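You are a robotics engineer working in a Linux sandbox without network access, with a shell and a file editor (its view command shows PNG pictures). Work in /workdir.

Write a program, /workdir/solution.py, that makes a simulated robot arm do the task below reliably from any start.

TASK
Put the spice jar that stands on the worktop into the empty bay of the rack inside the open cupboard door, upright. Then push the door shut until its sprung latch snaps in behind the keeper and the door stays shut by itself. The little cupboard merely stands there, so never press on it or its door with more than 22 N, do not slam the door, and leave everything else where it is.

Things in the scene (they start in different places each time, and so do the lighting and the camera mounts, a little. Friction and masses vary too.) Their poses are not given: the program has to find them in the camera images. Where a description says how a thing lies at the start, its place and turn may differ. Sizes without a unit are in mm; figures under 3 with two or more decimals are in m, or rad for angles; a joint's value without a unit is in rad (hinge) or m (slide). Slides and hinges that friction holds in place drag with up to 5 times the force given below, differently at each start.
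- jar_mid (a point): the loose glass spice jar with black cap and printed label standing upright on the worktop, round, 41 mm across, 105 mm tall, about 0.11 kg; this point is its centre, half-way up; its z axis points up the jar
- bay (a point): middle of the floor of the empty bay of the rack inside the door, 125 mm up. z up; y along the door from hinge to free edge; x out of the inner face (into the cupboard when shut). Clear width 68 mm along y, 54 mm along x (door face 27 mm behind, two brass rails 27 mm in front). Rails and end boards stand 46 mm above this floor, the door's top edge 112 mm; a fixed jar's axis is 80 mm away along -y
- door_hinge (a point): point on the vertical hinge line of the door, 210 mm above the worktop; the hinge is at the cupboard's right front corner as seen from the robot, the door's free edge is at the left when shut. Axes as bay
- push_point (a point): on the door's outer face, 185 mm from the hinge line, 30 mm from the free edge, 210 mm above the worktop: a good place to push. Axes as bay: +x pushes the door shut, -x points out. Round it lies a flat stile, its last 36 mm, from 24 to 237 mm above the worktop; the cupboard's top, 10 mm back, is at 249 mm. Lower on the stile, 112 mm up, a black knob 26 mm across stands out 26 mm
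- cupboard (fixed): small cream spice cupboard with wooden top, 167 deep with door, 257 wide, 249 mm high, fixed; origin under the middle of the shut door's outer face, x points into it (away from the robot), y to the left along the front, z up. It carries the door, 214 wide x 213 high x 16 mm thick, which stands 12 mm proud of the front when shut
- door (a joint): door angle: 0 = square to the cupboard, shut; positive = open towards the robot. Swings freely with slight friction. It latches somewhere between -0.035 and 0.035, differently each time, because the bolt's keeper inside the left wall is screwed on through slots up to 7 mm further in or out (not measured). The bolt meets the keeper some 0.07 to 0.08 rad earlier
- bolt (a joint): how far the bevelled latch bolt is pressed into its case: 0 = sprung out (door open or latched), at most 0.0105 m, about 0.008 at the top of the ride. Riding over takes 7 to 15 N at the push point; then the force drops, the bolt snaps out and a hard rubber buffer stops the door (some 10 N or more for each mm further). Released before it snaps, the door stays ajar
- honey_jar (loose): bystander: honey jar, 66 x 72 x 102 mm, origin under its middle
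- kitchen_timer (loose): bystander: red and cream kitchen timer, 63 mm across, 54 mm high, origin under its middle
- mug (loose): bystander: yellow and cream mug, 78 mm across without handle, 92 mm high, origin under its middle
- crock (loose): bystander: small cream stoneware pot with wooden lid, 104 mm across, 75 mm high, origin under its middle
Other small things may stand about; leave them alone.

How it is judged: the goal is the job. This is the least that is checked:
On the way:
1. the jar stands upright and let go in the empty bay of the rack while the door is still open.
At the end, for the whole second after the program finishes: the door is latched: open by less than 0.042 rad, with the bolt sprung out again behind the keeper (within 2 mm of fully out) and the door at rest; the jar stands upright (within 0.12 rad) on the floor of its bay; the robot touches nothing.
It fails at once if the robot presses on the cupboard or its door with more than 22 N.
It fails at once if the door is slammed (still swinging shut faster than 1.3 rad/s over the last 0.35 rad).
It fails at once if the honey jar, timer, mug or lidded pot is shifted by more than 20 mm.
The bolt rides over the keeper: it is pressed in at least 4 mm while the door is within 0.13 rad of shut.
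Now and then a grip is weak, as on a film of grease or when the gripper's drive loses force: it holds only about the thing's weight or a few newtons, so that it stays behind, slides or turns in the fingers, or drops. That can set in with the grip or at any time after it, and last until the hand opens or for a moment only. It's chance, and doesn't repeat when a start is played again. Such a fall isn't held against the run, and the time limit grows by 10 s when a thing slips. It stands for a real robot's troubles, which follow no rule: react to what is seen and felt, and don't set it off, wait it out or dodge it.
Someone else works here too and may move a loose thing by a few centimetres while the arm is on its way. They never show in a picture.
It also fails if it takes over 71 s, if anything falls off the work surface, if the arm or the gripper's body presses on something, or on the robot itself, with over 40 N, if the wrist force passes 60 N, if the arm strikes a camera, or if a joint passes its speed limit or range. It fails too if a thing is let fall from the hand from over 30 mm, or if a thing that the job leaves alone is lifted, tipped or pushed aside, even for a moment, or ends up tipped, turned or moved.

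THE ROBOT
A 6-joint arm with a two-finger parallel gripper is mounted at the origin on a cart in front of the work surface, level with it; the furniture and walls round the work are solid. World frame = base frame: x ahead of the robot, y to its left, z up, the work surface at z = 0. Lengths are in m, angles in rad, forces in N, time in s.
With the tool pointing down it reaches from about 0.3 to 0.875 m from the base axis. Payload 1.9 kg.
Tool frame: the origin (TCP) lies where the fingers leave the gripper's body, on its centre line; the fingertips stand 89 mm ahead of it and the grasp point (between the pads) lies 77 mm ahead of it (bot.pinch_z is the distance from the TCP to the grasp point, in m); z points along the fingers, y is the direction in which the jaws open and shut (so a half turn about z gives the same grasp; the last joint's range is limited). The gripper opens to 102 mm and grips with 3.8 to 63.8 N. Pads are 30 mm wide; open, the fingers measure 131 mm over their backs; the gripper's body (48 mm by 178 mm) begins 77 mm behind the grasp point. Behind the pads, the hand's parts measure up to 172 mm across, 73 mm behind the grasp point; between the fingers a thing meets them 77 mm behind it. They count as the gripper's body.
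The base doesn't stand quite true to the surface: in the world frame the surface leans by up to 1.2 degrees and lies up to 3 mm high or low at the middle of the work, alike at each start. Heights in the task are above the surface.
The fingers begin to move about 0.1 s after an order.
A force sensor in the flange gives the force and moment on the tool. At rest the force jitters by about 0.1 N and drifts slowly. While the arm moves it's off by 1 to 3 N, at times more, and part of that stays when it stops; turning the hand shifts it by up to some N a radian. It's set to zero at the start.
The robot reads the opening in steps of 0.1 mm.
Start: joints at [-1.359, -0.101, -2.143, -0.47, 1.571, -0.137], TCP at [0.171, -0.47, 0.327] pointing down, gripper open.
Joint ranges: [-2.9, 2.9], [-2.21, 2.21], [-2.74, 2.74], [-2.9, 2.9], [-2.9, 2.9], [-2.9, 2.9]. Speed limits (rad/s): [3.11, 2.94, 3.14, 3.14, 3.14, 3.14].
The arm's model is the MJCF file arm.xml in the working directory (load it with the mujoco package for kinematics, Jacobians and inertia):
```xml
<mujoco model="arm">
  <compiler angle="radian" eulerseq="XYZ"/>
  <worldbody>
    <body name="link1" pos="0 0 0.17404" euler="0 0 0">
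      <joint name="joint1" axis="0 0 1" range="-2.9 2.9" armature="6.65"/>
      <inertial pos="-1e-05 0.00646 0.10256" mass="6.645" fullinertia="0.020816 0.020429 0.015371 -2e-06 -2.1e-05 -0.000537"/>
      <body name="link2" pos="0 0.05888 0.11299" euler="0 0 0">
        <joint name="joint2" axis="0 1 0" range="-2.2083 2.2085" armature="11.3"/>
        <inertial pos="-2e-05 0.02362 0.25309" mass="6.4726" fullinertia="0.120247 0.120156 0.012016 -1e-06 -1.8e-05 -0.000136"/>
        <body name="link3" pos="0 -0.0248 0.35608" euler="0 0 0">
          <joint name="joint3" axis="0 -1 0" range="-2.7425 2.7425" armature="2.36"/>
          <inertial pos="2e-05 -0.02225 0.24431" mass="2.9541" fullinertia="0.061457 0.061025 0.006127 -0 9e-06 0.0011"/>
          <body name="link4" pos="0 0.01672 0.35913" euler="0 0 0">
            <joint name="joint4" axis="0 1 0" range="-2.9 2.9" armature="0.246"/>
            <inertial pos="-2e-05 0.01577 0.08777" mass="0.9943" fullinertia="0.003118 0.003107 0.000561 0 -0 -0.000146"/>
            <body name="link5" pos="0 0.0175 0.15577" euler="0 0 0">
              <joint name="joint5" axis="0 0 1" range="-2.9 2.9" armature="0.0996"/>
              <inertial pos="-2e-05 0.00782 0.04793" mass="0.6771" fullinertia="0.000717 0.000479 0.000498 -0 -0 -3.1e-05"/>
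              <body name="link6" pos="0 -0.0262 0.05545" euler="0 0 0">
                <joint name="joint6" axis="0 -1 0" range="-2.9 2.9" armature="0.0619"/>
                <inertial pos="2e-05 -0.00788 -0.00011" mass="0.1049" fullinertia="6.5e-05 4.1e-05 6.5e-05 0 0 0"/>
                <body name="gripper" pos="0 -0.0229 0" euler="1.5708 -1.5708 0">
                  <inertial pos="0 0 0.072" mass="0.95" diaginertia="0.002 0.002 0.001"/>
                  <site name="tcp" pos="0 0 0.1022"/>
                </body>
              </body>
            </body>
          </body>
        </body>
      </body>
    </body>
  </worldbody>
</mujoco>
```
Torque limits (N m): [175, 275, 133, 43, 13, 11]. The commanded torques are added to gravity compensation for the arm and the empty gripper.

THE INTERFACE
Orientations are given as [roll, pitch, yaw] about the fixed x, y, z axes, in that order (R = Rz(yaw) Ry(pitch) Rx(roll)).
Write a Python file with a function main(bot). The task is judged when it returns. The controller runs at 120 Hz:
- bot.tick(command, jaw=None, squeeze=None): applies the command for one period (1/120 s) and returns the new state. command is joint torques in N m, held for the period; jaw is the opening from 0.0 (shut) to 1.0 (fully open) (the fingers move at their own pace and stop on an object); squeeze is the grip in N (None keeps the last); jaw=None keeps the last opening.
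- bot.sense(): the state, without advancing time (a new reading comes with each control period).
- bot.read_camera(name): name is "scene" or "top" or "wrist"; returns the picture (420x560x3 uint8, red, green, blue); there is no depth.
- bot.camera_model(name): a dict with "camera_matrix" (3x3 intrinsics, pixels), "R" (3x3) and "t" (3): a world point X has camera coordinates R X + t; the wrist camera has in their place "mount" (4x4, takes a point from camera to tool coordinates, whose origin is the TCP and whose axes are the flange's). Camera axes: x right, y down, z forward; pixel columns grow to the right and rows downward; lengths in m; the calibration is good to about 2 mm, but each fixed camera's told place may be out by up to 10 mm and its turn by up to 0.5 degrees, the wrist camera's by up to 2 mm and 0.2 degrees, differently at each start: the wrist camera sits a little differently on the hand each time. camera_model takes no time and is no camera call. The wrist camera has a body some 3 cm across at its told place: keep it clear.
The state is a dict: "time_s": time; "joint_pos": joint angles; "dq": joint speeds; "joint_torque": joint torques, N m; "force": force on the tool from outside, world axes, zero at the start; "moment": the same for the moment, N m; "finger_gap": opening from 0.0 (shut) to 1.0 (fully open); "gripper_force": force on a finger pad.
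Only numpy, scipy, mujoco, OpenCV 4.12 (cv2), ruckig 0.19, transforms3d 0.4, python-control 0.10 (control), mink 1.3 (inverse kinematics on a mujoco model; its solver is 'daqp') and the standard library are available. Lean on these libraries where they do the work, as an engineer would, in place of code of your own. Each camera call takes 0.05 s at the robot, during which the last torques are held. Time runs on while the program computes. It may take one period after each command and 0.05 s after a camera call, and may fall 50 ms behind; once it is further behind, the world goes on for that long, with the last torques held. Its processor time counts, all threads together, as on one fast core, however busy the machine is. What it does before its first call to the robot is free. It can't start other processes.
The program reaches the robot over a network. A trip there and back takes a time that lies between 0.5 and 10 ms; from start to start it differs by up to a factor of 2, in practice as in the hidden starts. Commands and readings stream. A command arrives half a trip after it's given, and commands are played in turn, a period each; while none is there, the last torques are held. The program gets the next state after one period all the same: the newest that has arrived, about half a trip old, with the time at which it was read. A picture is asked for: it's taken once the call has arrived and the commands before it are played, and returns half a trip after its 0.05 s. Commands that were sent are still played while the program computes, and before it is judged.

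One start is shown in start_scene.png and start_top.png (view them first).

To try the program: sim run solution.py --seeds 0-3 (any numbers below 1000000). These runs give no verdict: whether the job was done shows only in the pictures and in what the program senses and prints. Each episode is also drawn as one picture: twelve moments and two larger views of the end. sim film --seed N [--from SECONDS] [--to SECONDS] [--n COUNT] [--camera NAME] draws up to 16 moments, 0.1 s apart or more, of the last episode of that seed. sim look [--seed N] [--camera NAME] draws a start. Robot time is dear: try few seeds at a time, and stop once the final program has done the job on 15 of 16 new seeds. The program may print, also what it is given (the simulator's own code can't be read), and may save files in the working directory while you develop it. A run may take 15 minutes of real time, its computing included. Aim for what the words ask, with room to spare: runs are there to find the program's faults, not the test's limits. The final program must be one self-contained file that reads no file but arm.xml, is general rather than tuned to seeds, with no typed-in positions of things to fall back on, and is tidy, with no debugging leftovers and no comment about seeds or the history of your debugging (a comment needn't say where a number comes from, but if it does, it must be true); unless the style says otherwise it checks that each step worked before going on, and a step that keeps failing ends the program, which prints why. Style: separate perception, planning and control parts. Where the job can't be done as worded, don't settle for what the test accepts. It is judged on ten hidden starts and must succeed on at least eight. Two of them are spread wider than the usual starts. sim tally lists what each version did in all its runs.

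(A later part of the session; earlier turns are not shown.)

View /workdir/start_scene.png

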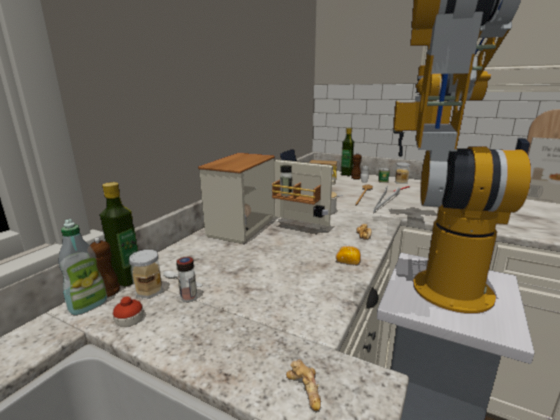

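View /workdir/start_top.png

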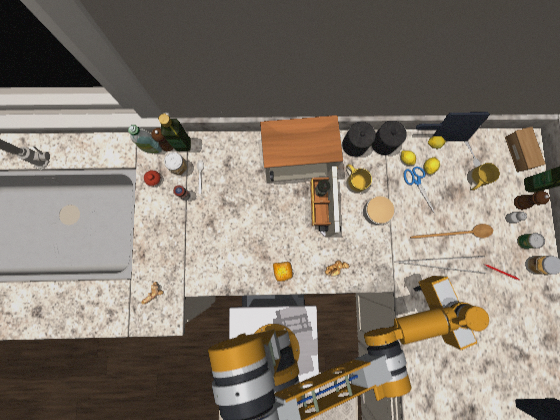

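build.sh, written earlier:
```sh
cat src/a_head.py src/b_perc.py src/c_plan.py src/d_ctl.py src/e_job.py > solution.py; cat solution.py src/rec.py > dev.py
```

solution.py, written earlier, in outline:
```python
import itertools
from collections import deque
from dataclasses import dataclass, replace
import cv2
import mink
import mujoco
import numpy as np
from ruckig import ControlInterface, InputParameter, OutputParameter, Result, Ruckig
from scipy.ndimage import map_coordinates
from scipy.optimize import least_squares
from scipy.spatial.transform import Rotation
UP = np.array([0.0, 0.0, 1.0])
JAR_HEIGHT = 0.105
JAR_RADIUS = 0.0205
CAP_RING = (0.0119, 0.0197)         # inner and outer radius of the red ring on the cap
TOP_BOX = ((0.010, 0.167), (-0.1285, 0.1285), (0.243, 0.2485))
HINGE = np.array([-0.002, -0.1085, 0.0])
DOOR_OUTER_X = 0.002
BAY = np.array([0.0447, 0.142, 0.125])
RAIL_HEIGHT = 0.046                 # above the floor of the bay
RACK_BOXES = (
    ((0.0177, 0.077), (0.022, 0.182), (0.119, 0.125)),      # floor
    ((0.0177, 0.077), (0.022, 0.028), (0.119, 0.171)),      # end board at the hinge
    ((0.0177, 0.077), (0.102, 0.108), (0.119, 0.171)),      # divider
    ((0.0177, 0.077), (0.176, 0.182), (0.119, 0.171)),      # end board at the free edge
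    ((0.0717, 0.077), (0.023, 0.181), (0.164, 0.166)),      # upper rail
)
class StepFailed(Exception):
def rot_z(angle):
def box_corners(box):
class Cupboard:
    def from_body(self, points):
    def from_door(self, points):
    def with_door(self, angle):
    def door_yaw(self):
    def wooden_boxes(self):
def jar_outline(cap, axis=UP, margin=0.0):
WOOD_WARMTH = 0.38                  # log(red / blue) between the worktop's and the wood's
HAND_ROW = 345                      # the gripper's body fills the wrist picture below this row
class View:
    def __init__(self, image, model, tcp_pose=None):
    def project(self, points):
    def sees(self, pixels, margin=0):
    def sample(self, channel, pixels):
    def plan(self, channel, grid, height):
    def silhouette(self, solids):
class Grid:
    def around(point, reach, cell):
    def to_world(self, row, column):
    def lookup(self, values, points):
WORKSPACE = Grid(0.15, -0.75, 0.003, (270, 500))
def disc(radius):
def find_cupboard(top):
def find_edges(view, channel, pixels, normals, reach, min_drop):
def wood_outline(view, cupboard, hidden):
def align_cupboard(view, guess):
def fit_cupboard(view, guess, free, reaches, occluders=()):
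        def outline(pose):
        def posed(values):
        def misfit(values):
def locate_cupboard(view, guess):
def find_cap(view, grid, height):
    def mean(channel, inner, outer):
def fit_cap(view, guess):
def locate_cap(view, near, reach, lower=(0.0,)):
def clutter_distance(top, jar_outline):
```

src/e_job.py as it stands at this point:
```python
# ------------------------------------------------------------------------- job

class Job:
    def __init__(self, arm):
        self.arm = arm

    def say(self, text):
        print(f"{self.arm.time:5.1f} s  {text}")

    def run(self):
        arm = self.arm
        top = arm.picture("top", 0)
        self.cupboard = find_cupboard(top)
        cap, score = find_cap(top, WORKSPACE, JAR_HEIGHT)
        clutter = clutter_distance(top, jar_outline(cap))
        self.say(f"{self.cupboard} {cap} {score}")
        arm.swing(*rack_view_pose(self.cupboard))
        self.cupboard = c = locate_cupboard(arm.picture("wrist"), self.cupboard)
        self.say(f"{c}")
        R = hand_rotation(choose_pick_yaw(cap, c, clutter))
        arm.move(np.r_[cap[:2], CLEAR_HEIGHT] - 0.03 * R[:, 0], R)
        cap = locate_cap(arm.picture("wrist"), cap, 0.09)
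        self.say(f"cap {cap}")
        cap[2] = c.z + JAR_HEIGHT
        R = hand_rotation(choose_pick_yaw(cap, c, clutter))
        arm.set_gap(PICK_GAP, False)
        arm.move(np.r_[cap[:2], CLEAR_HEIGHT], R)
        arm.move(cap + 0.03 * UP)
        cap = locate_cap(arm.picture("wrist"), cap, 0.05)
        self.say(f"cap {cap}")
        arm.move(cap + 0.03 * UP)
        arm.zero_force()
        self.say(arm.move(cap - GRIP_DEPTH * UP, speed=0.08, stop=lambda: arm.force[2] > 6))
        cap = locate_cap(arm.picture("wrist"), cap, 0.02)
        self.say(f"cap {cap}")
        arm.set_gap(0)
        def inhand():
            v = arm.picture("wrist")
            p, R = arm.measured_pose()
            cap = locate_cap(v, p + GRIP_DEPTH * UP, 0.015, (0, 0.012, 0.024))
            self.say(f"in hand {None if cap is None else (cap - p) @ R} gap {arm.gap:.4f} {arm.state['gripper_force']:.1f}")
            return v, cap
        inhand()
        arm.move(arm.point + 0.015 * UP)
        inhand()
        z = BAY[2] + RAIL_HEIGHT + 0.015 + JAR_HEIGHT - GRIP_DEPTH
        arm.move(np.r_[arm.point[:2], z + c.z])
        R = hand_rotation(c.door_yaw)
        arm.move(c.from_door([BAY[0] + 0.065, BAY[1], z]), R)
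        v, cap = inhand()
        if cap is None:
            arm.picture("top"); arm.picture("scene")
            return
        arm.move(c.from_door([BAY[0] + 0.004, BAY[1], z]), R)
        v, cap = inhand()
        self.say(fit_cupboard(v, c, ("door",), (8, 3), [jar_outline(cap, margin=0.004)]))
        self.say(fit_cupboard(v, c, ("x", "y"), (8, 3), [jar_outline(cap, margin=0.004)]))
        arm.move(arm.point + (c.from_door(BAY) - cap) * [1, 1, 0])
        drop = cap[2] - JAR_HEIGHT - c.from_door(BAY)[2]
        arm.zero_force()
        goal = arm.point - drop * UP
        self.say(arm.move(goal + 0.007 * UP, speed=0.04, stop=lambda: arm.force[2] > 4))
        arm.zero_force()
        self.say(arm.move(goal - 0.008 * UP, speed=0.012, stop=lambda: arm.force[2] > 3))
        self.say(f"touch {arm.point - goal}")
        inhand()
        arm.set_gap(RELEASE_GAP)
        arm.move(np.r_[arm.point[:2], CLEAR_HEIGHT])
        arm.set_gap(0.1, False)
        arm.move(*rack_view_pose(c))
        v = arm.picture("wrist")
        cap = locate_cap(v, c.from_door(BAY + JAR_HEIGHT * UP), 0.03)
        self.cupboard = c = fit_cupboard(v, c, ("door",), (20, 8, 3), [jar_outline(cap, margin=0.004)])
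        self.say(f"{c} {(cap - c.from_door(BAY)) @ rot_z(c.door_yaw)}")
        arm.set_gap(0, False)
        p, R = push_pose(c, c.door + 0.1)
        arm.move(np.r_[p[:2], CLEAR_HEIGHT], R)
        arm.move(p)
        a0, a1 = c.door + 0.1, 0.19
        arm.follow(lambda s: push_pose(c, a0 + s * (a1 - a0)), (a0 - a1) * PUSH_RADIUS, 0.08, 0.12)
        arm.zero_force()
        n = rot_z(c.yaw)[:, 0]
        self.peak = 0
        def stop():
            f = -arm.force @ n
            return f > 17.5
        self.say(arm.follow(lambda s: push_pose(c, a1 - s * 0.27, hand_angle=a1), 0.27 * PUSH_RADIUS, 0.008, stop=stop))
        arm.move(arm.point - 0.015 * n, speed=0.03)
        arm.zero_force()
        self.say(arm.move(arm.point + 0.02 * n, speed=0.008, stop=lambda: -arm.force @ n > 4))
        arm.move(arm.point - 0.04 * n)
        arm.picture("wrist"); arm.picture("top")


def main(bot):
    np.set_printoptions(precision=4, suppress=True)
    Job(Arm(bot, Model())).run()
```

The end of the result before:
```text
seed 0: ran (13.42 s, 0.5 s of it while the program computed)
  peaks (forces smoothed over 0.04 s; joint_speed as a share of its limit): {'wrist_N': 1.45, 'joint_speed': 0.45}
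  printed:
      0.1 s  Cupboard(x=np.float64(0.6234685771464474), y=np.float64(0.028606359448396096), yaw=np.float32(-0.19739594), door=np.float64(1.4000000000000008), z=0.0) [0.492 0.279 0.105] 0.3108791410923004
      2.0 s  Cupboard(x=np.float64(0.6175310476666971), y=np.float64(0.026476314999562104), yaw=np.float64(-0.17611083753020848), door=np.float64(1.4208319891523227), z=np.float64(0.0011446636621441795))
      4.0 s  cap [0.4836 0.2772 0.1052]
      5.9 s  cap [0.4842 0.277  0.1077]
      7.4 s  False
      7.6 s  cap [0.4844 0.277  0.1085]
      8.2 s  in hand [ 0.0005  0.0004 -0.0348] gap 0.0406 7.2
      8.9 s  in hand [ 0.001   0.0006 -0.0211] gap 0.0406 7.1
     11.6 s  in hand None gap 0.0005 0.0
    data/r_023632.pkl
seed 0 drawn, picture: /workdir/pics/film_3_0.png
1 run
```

```bash
cd /workdir; cat > show.py <<'E'
import pickle,numpy as np,matplotlib,sys; matplotlib.use('Agg'); import matplotlib.pyplot as P
from solution import *
V,L=pickle.load(open(sys.argv[1],'rb')); k=Model()
if len(sys.argv)>2: L=L[(L[:,0]>float(sys.argv[2]))&(L[:,0]<float(sys.argv[3]))]
t=L[:,0]
T=np.array([k.tcp_pose(r[1:7]) for r in L]); p=T[:,:3,3]+.0772*T[:,:3,2]
f,a=P.subplots(5,1,figsize=(16,12),sharex=True)
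a[0].plot(t,p-(p[0] if len(sys.argv)>2 else 0));a[1].plot(t,L[:,19:22]);a[2].plot(t,L[:,25]*102);a[3].plot(t,L[:,26]);a[4].plot(t,L[:,7:13])
for x in a:x.grid()
P.tight_layout();P.savefig('m0.png')
ims=[]
for v in V:
    im=v['im'][...,::-1].copy(); cv2.putText(im,'%.1f'%v['t'],(5,410),0,.8,(0,255,0),2); ims.append(im)
n=3 if len(ims)<10 else 4
while len(ims)%n: ims.append(ims[0]*0)
cv2.imwrite('m1.png',np.vstack([np.hstack(ims[i:i+n]) for i in range(0,len(ims),n)]))
E
python show.py data/r_023632.pkl
```

View /workdir/m0.png

View /workdir/m1.png

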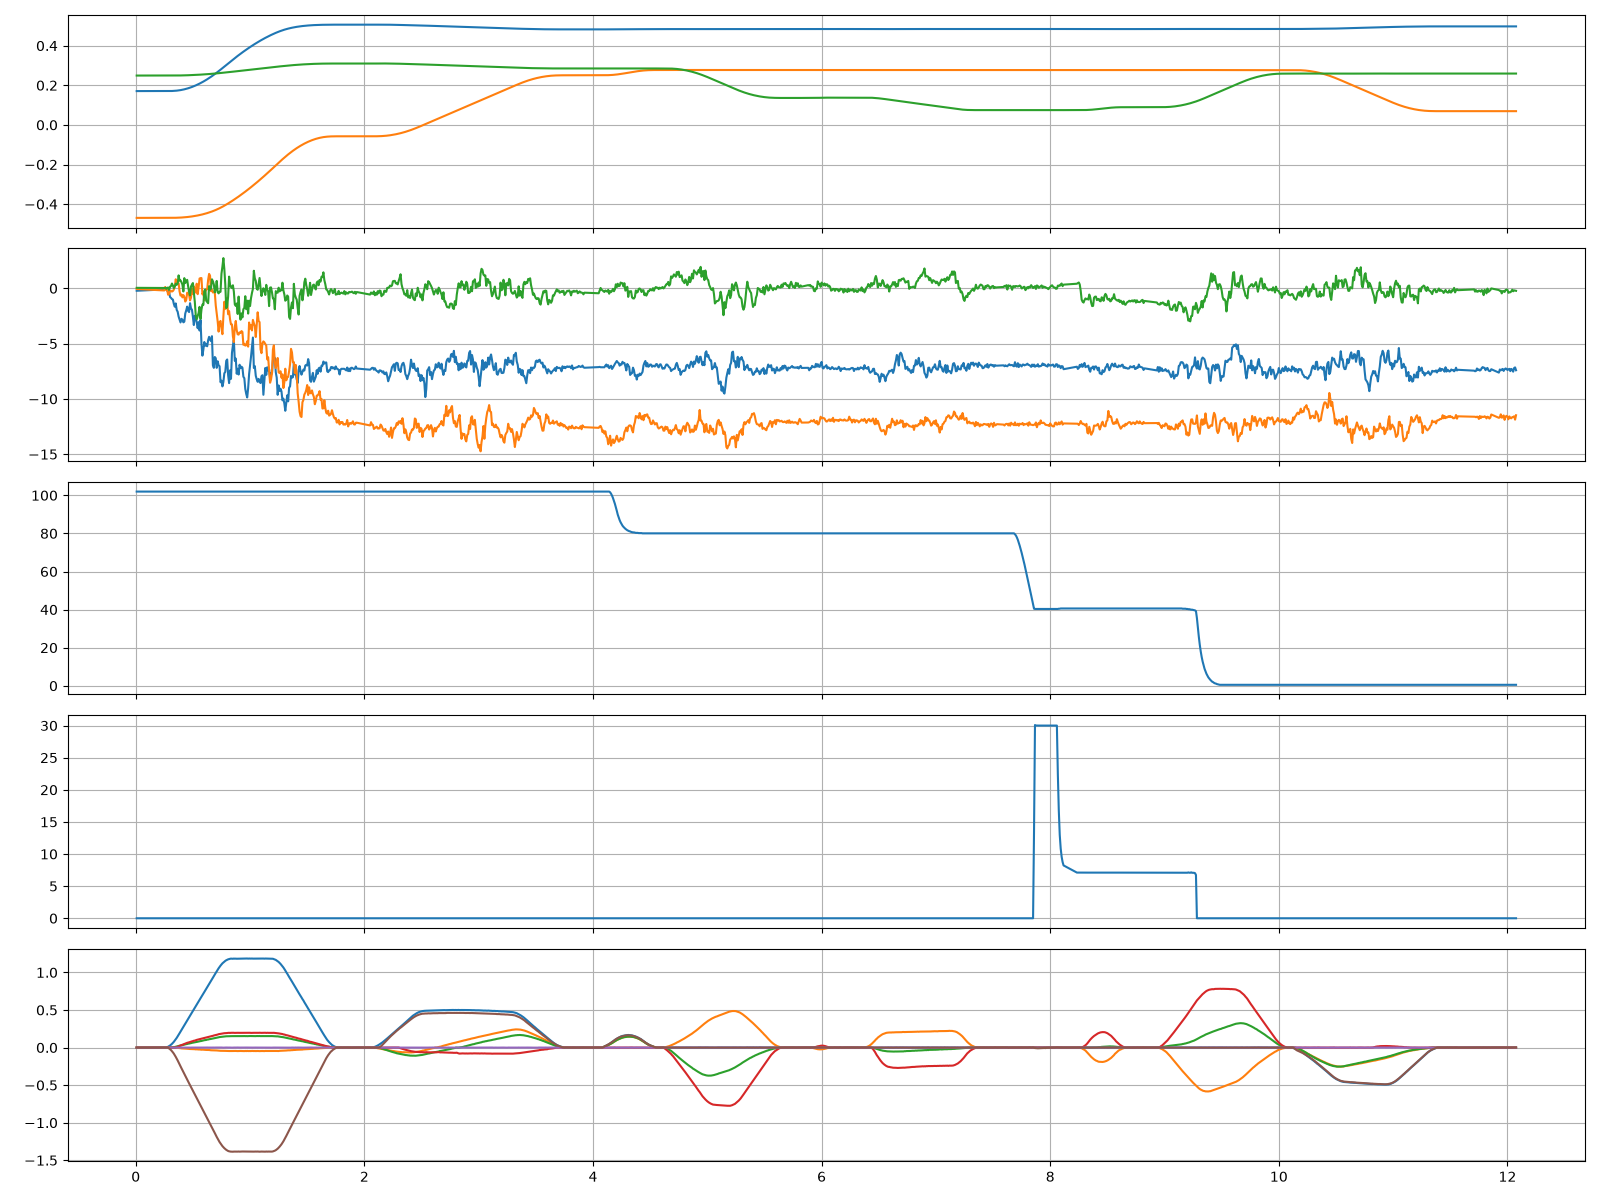

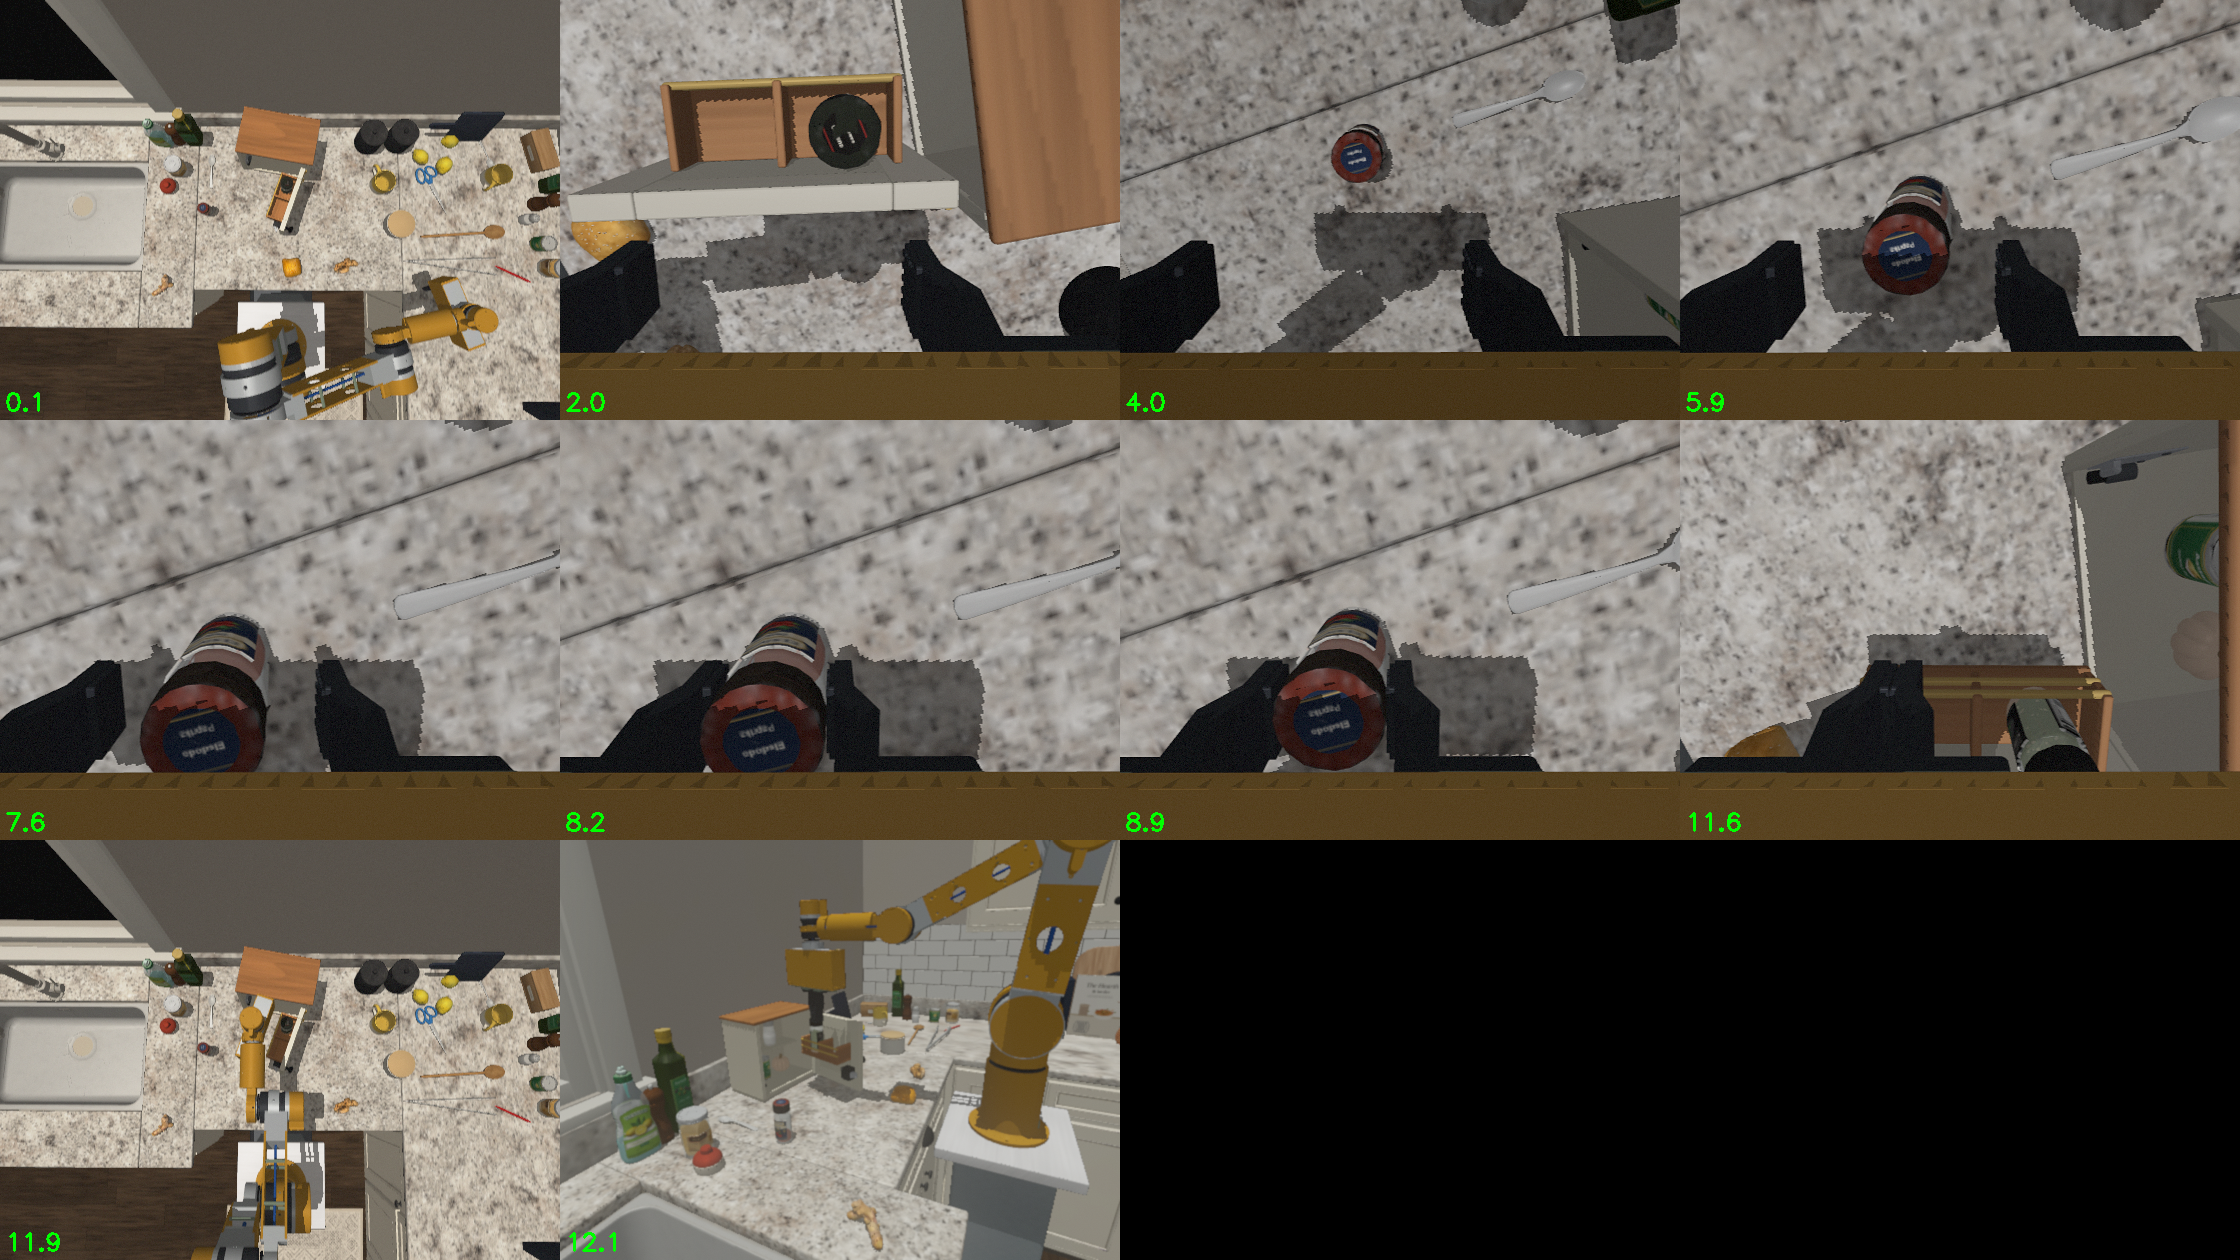

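```bash
cd /workdir; sim run dev.py --seeds 1
```

```text
seed 1: ran (14.55 s, 0.62 s of it while the program computed)
  peaks (forces smoothed over 0.04 s; joint_speed as a share of its limit): {'wrist_N': 1.87, 'joint_speed': 0.45}
  printed:
      0.1 s  Cupboard(x=np.float64(0.5972877970897033), y=np.float64(0.09316610873305115), yaw=np.float32(0.15865551), door=np.float64(1.3600000000000008), z=0.0) [0.462 0.411 0.105] 0.3061348497867584
      2.2 s  Cupboard(x=np.float64(0.6041457231292984), y=np.float64(0.08212014649062069), yaw=np.float64(0.1594124972993052), door=np.float64(1.4191587818379123), z=np.float64(0.0007916695660514584))
      4.7 s  cap [0.467  0.3962 0.1082]
      6.5 s  cap [0.467  0.3956 0.1085]
      8.1 s  False
      8.3 s  cap [0.4674 0.396  0.1102]
      8.8 s  in hand [ 0.0005 -0.0015 -0.0348] gap 0.0406 10.8
      9.6 s  in hand [ 0.0009 -0.0014 -0.0206] gap 0.0406 10.7
     12.8 s  in hand None gap 0.0005 0.0
    data/r_328310.pkl
seed 1 drawn, picture: /workdir/pics/film_4_1.png
1 run
```

```bash
cd /workdir; python - <<'E'
import pickle,numpy as np
np.set_printoptions(precision=3,suppress=True,linewidth=150)
for f in ['023632','328310']:
    V,L=pickle.load(open(f'data/r_{f}.pkl','rb'))
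    i=np.argmax(L[:,26]>1); print(L[i-2:i+45:2][:,[0,21,25,26]].T, [v['t'] for v in V])
E
```

```text
[[ 7.842  7.858  7.875  7.892  7.908  7.925  7.942  7.958  7.975  7.992  8.008  8.025  8.042  8.058  8.075  8.092  8.108  8.233  8.25   8.267  8.283
   8.3    8.317  8.333]
 [ 0.155  0.105 -0.053  0.211  0.114  0.261  0.174  0.115  0.022  0.025  0.227  0.152  0.072 -0.021  0.247  0.356  0.201  0.418  0.532 -0.222 -1.209
  -1.067 -0.986 -1.015]
 [ 0.442  0.397  0.395  0.395  0.395  0.395  0.395  0.395  0.395  0.395  0.395  0.395  0.395  0.395  0.397  0.398  0.398  0.398  0.398  0.398  0.398
   0.398  0.398  0.398]
 [ 0.    13.49  30.008 30.    30.    30.    30.    30.    30.    30.    30.    30.    30.    30.    16.795 10.851  8.757  7.113  7.11   7.108  7.107
   7.107  7.106  7.106]] [0.0583, 1.9833, 3.975, 5.875, 7.5833, 8.1667, 8.875, 11.6167, 11.9167, 12.125]
[[ 8.517  8.533  8.55   8.567  8.583  8.6    8.617  8.633  8.65   8.667  8.683  8.7    8.717  8.733  8.75   8.767  8.783  8.8    8.958  8.975  8.992
   9.008  9.025  9.042]
 [ 0.832  2.755  3.71   1.046  1.796  1.77   1.947  1.927  1.794  1.931  1.849  1.923  1.772  0.339  0.452  0.47   0.325  0.204  0.376  0.296 -0.355
  -1.125 -1.117 -1.394]
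 [ 0.466  0.418  0.395  0.395  0.395  0.395  0.395  0.395  0.395  0.395  0.395  0.395  0.395  0.395  0.397  0.397  0.398  0.398  0.398  0.398  0.398
   0.398  0.398  0.398]
 [ 0.     1.577 30.073 29.996 29.995 29.995 29.995 29.995 29.995 29.995 29.995 29.995 29.995 29.999 17.965 13.823 12.148 11.398 10.714 10.714 10.715
  10.714 10.714 10.714]] [0.0583, 2.1917, 4.6583, 6.5167, 8.2667, 8.85, 9.5917, 12.775, 13.0417, 13.25]
```

```bash
cd /workdir; python - <<'E'
s=open('src/e_job.py').read()
s=s.replace("""        inhand()
        arm.move(arm.point + 0.015 * UP)""","""        inhand()
        for _ in range(3):
            if arm.state['gripper_force'] < 24:
                arm.set_gap(0.06); arm.set_gap(0); inhand()
        arm.move(arm.point + 0.015 * UP)""")
open('src/e_job.py','w').write(s)
E
sh build.sh; sim run dev.py --seeds 2
```

```text
seed 2: ran (35.54 s, 0.66 s of it while the program computed)
  peaks (forces smoothed over 0.04 s; joint_speed as a share of its limit): {'wrist_N': 19.62, 'joint_speed': 0.45}; upsets: ['spice_jar was moved 19 mm at 6.0 s']
  printed:
      0.1 s  Cupboard(x=np.float64(0.5949681716063135), y=np.float64(-0.10094513017537131), yaw=np.float32(-0.14889005), door=np.float64(1.3000000000000007), z=0.0) [0.441 0.351 0.105] 0.33197808265686035
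      2.1 s  Cupboard(x=np.float64(0.5869664739321603), y=np.float64(-0.10393811774545203), yaw=np.float64(-0.15147110335392813), door=np.float64(1.3366197610088597), z=np.float64(-0.0011514544960158511))
      5.0 s  cap [0.4314 0.3431 0.1058]
      6.8 s  cap [0.4481 0.3339 0.1075]
      8.5 s  False
      8.7 s  cap [0.4481 0.3343 0.1087]
      9.3 s  in hand [ 0.0007  0.0003 -0.0352] gap 0.0403 30.0
     10.0 s  in hand [ 0.0007  0.0003 -0.0351] gap 0.0403 30.0
     13.5 s  in hand [ 0.0006  0.0003 -0.035 ] gap 0.0403 30.0
     14.5 s  in hand [ 0.0007  0.0003 -0.0352] gap 0.0403 30.0
     14.5 s  Cupboard(x=np.float64(0.5869664739321603), y=np.float64(-0.10393811774545203), yaw=np.float64(-0.15147110335392813), door=np.float64(1.3350061022577524), z=np.float64(-0.0011514544960158511))
     14.5 s  Cupboard(x=np.float64(0.5869832771755873), y=np.float64(-0.10374024256748893), yaw=np.float64(-0.15147110335392813), door=np.float64(1.3366197610088597), z=np.float64(-0.0011514544960158511))
     16.8 s  False
     17.6 s  True
     17.6 s  touch [0.     0.     0.0013]
     17.8 s  in hand [ 0.0007  0.0003 -0.0353] gap 0.0403 30.0
     20.1 s  Cupboard(x=np.float64(0.5869664739321603), y=np.float64(-0.10393811774545203), yaw=np.float64(-0.15147110335392813), door=np.float64(1.3366025081942658), z=np.float64(-0.0011514544960158511)) [-0.0002  0.0001  0.1039]
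     30.6 s  True
     33.2 s  True
    data/r_465044.pkl
seed 2 drawn, picture: /workdir/pics/film_5_2.png
1 run
```

```bash
cd /workdir; python show.py data/r_465044.pkl 21 35
```

View /workdir/m0.png

View /workdir/m1.png

View /workdir/pics/film_5_2.png

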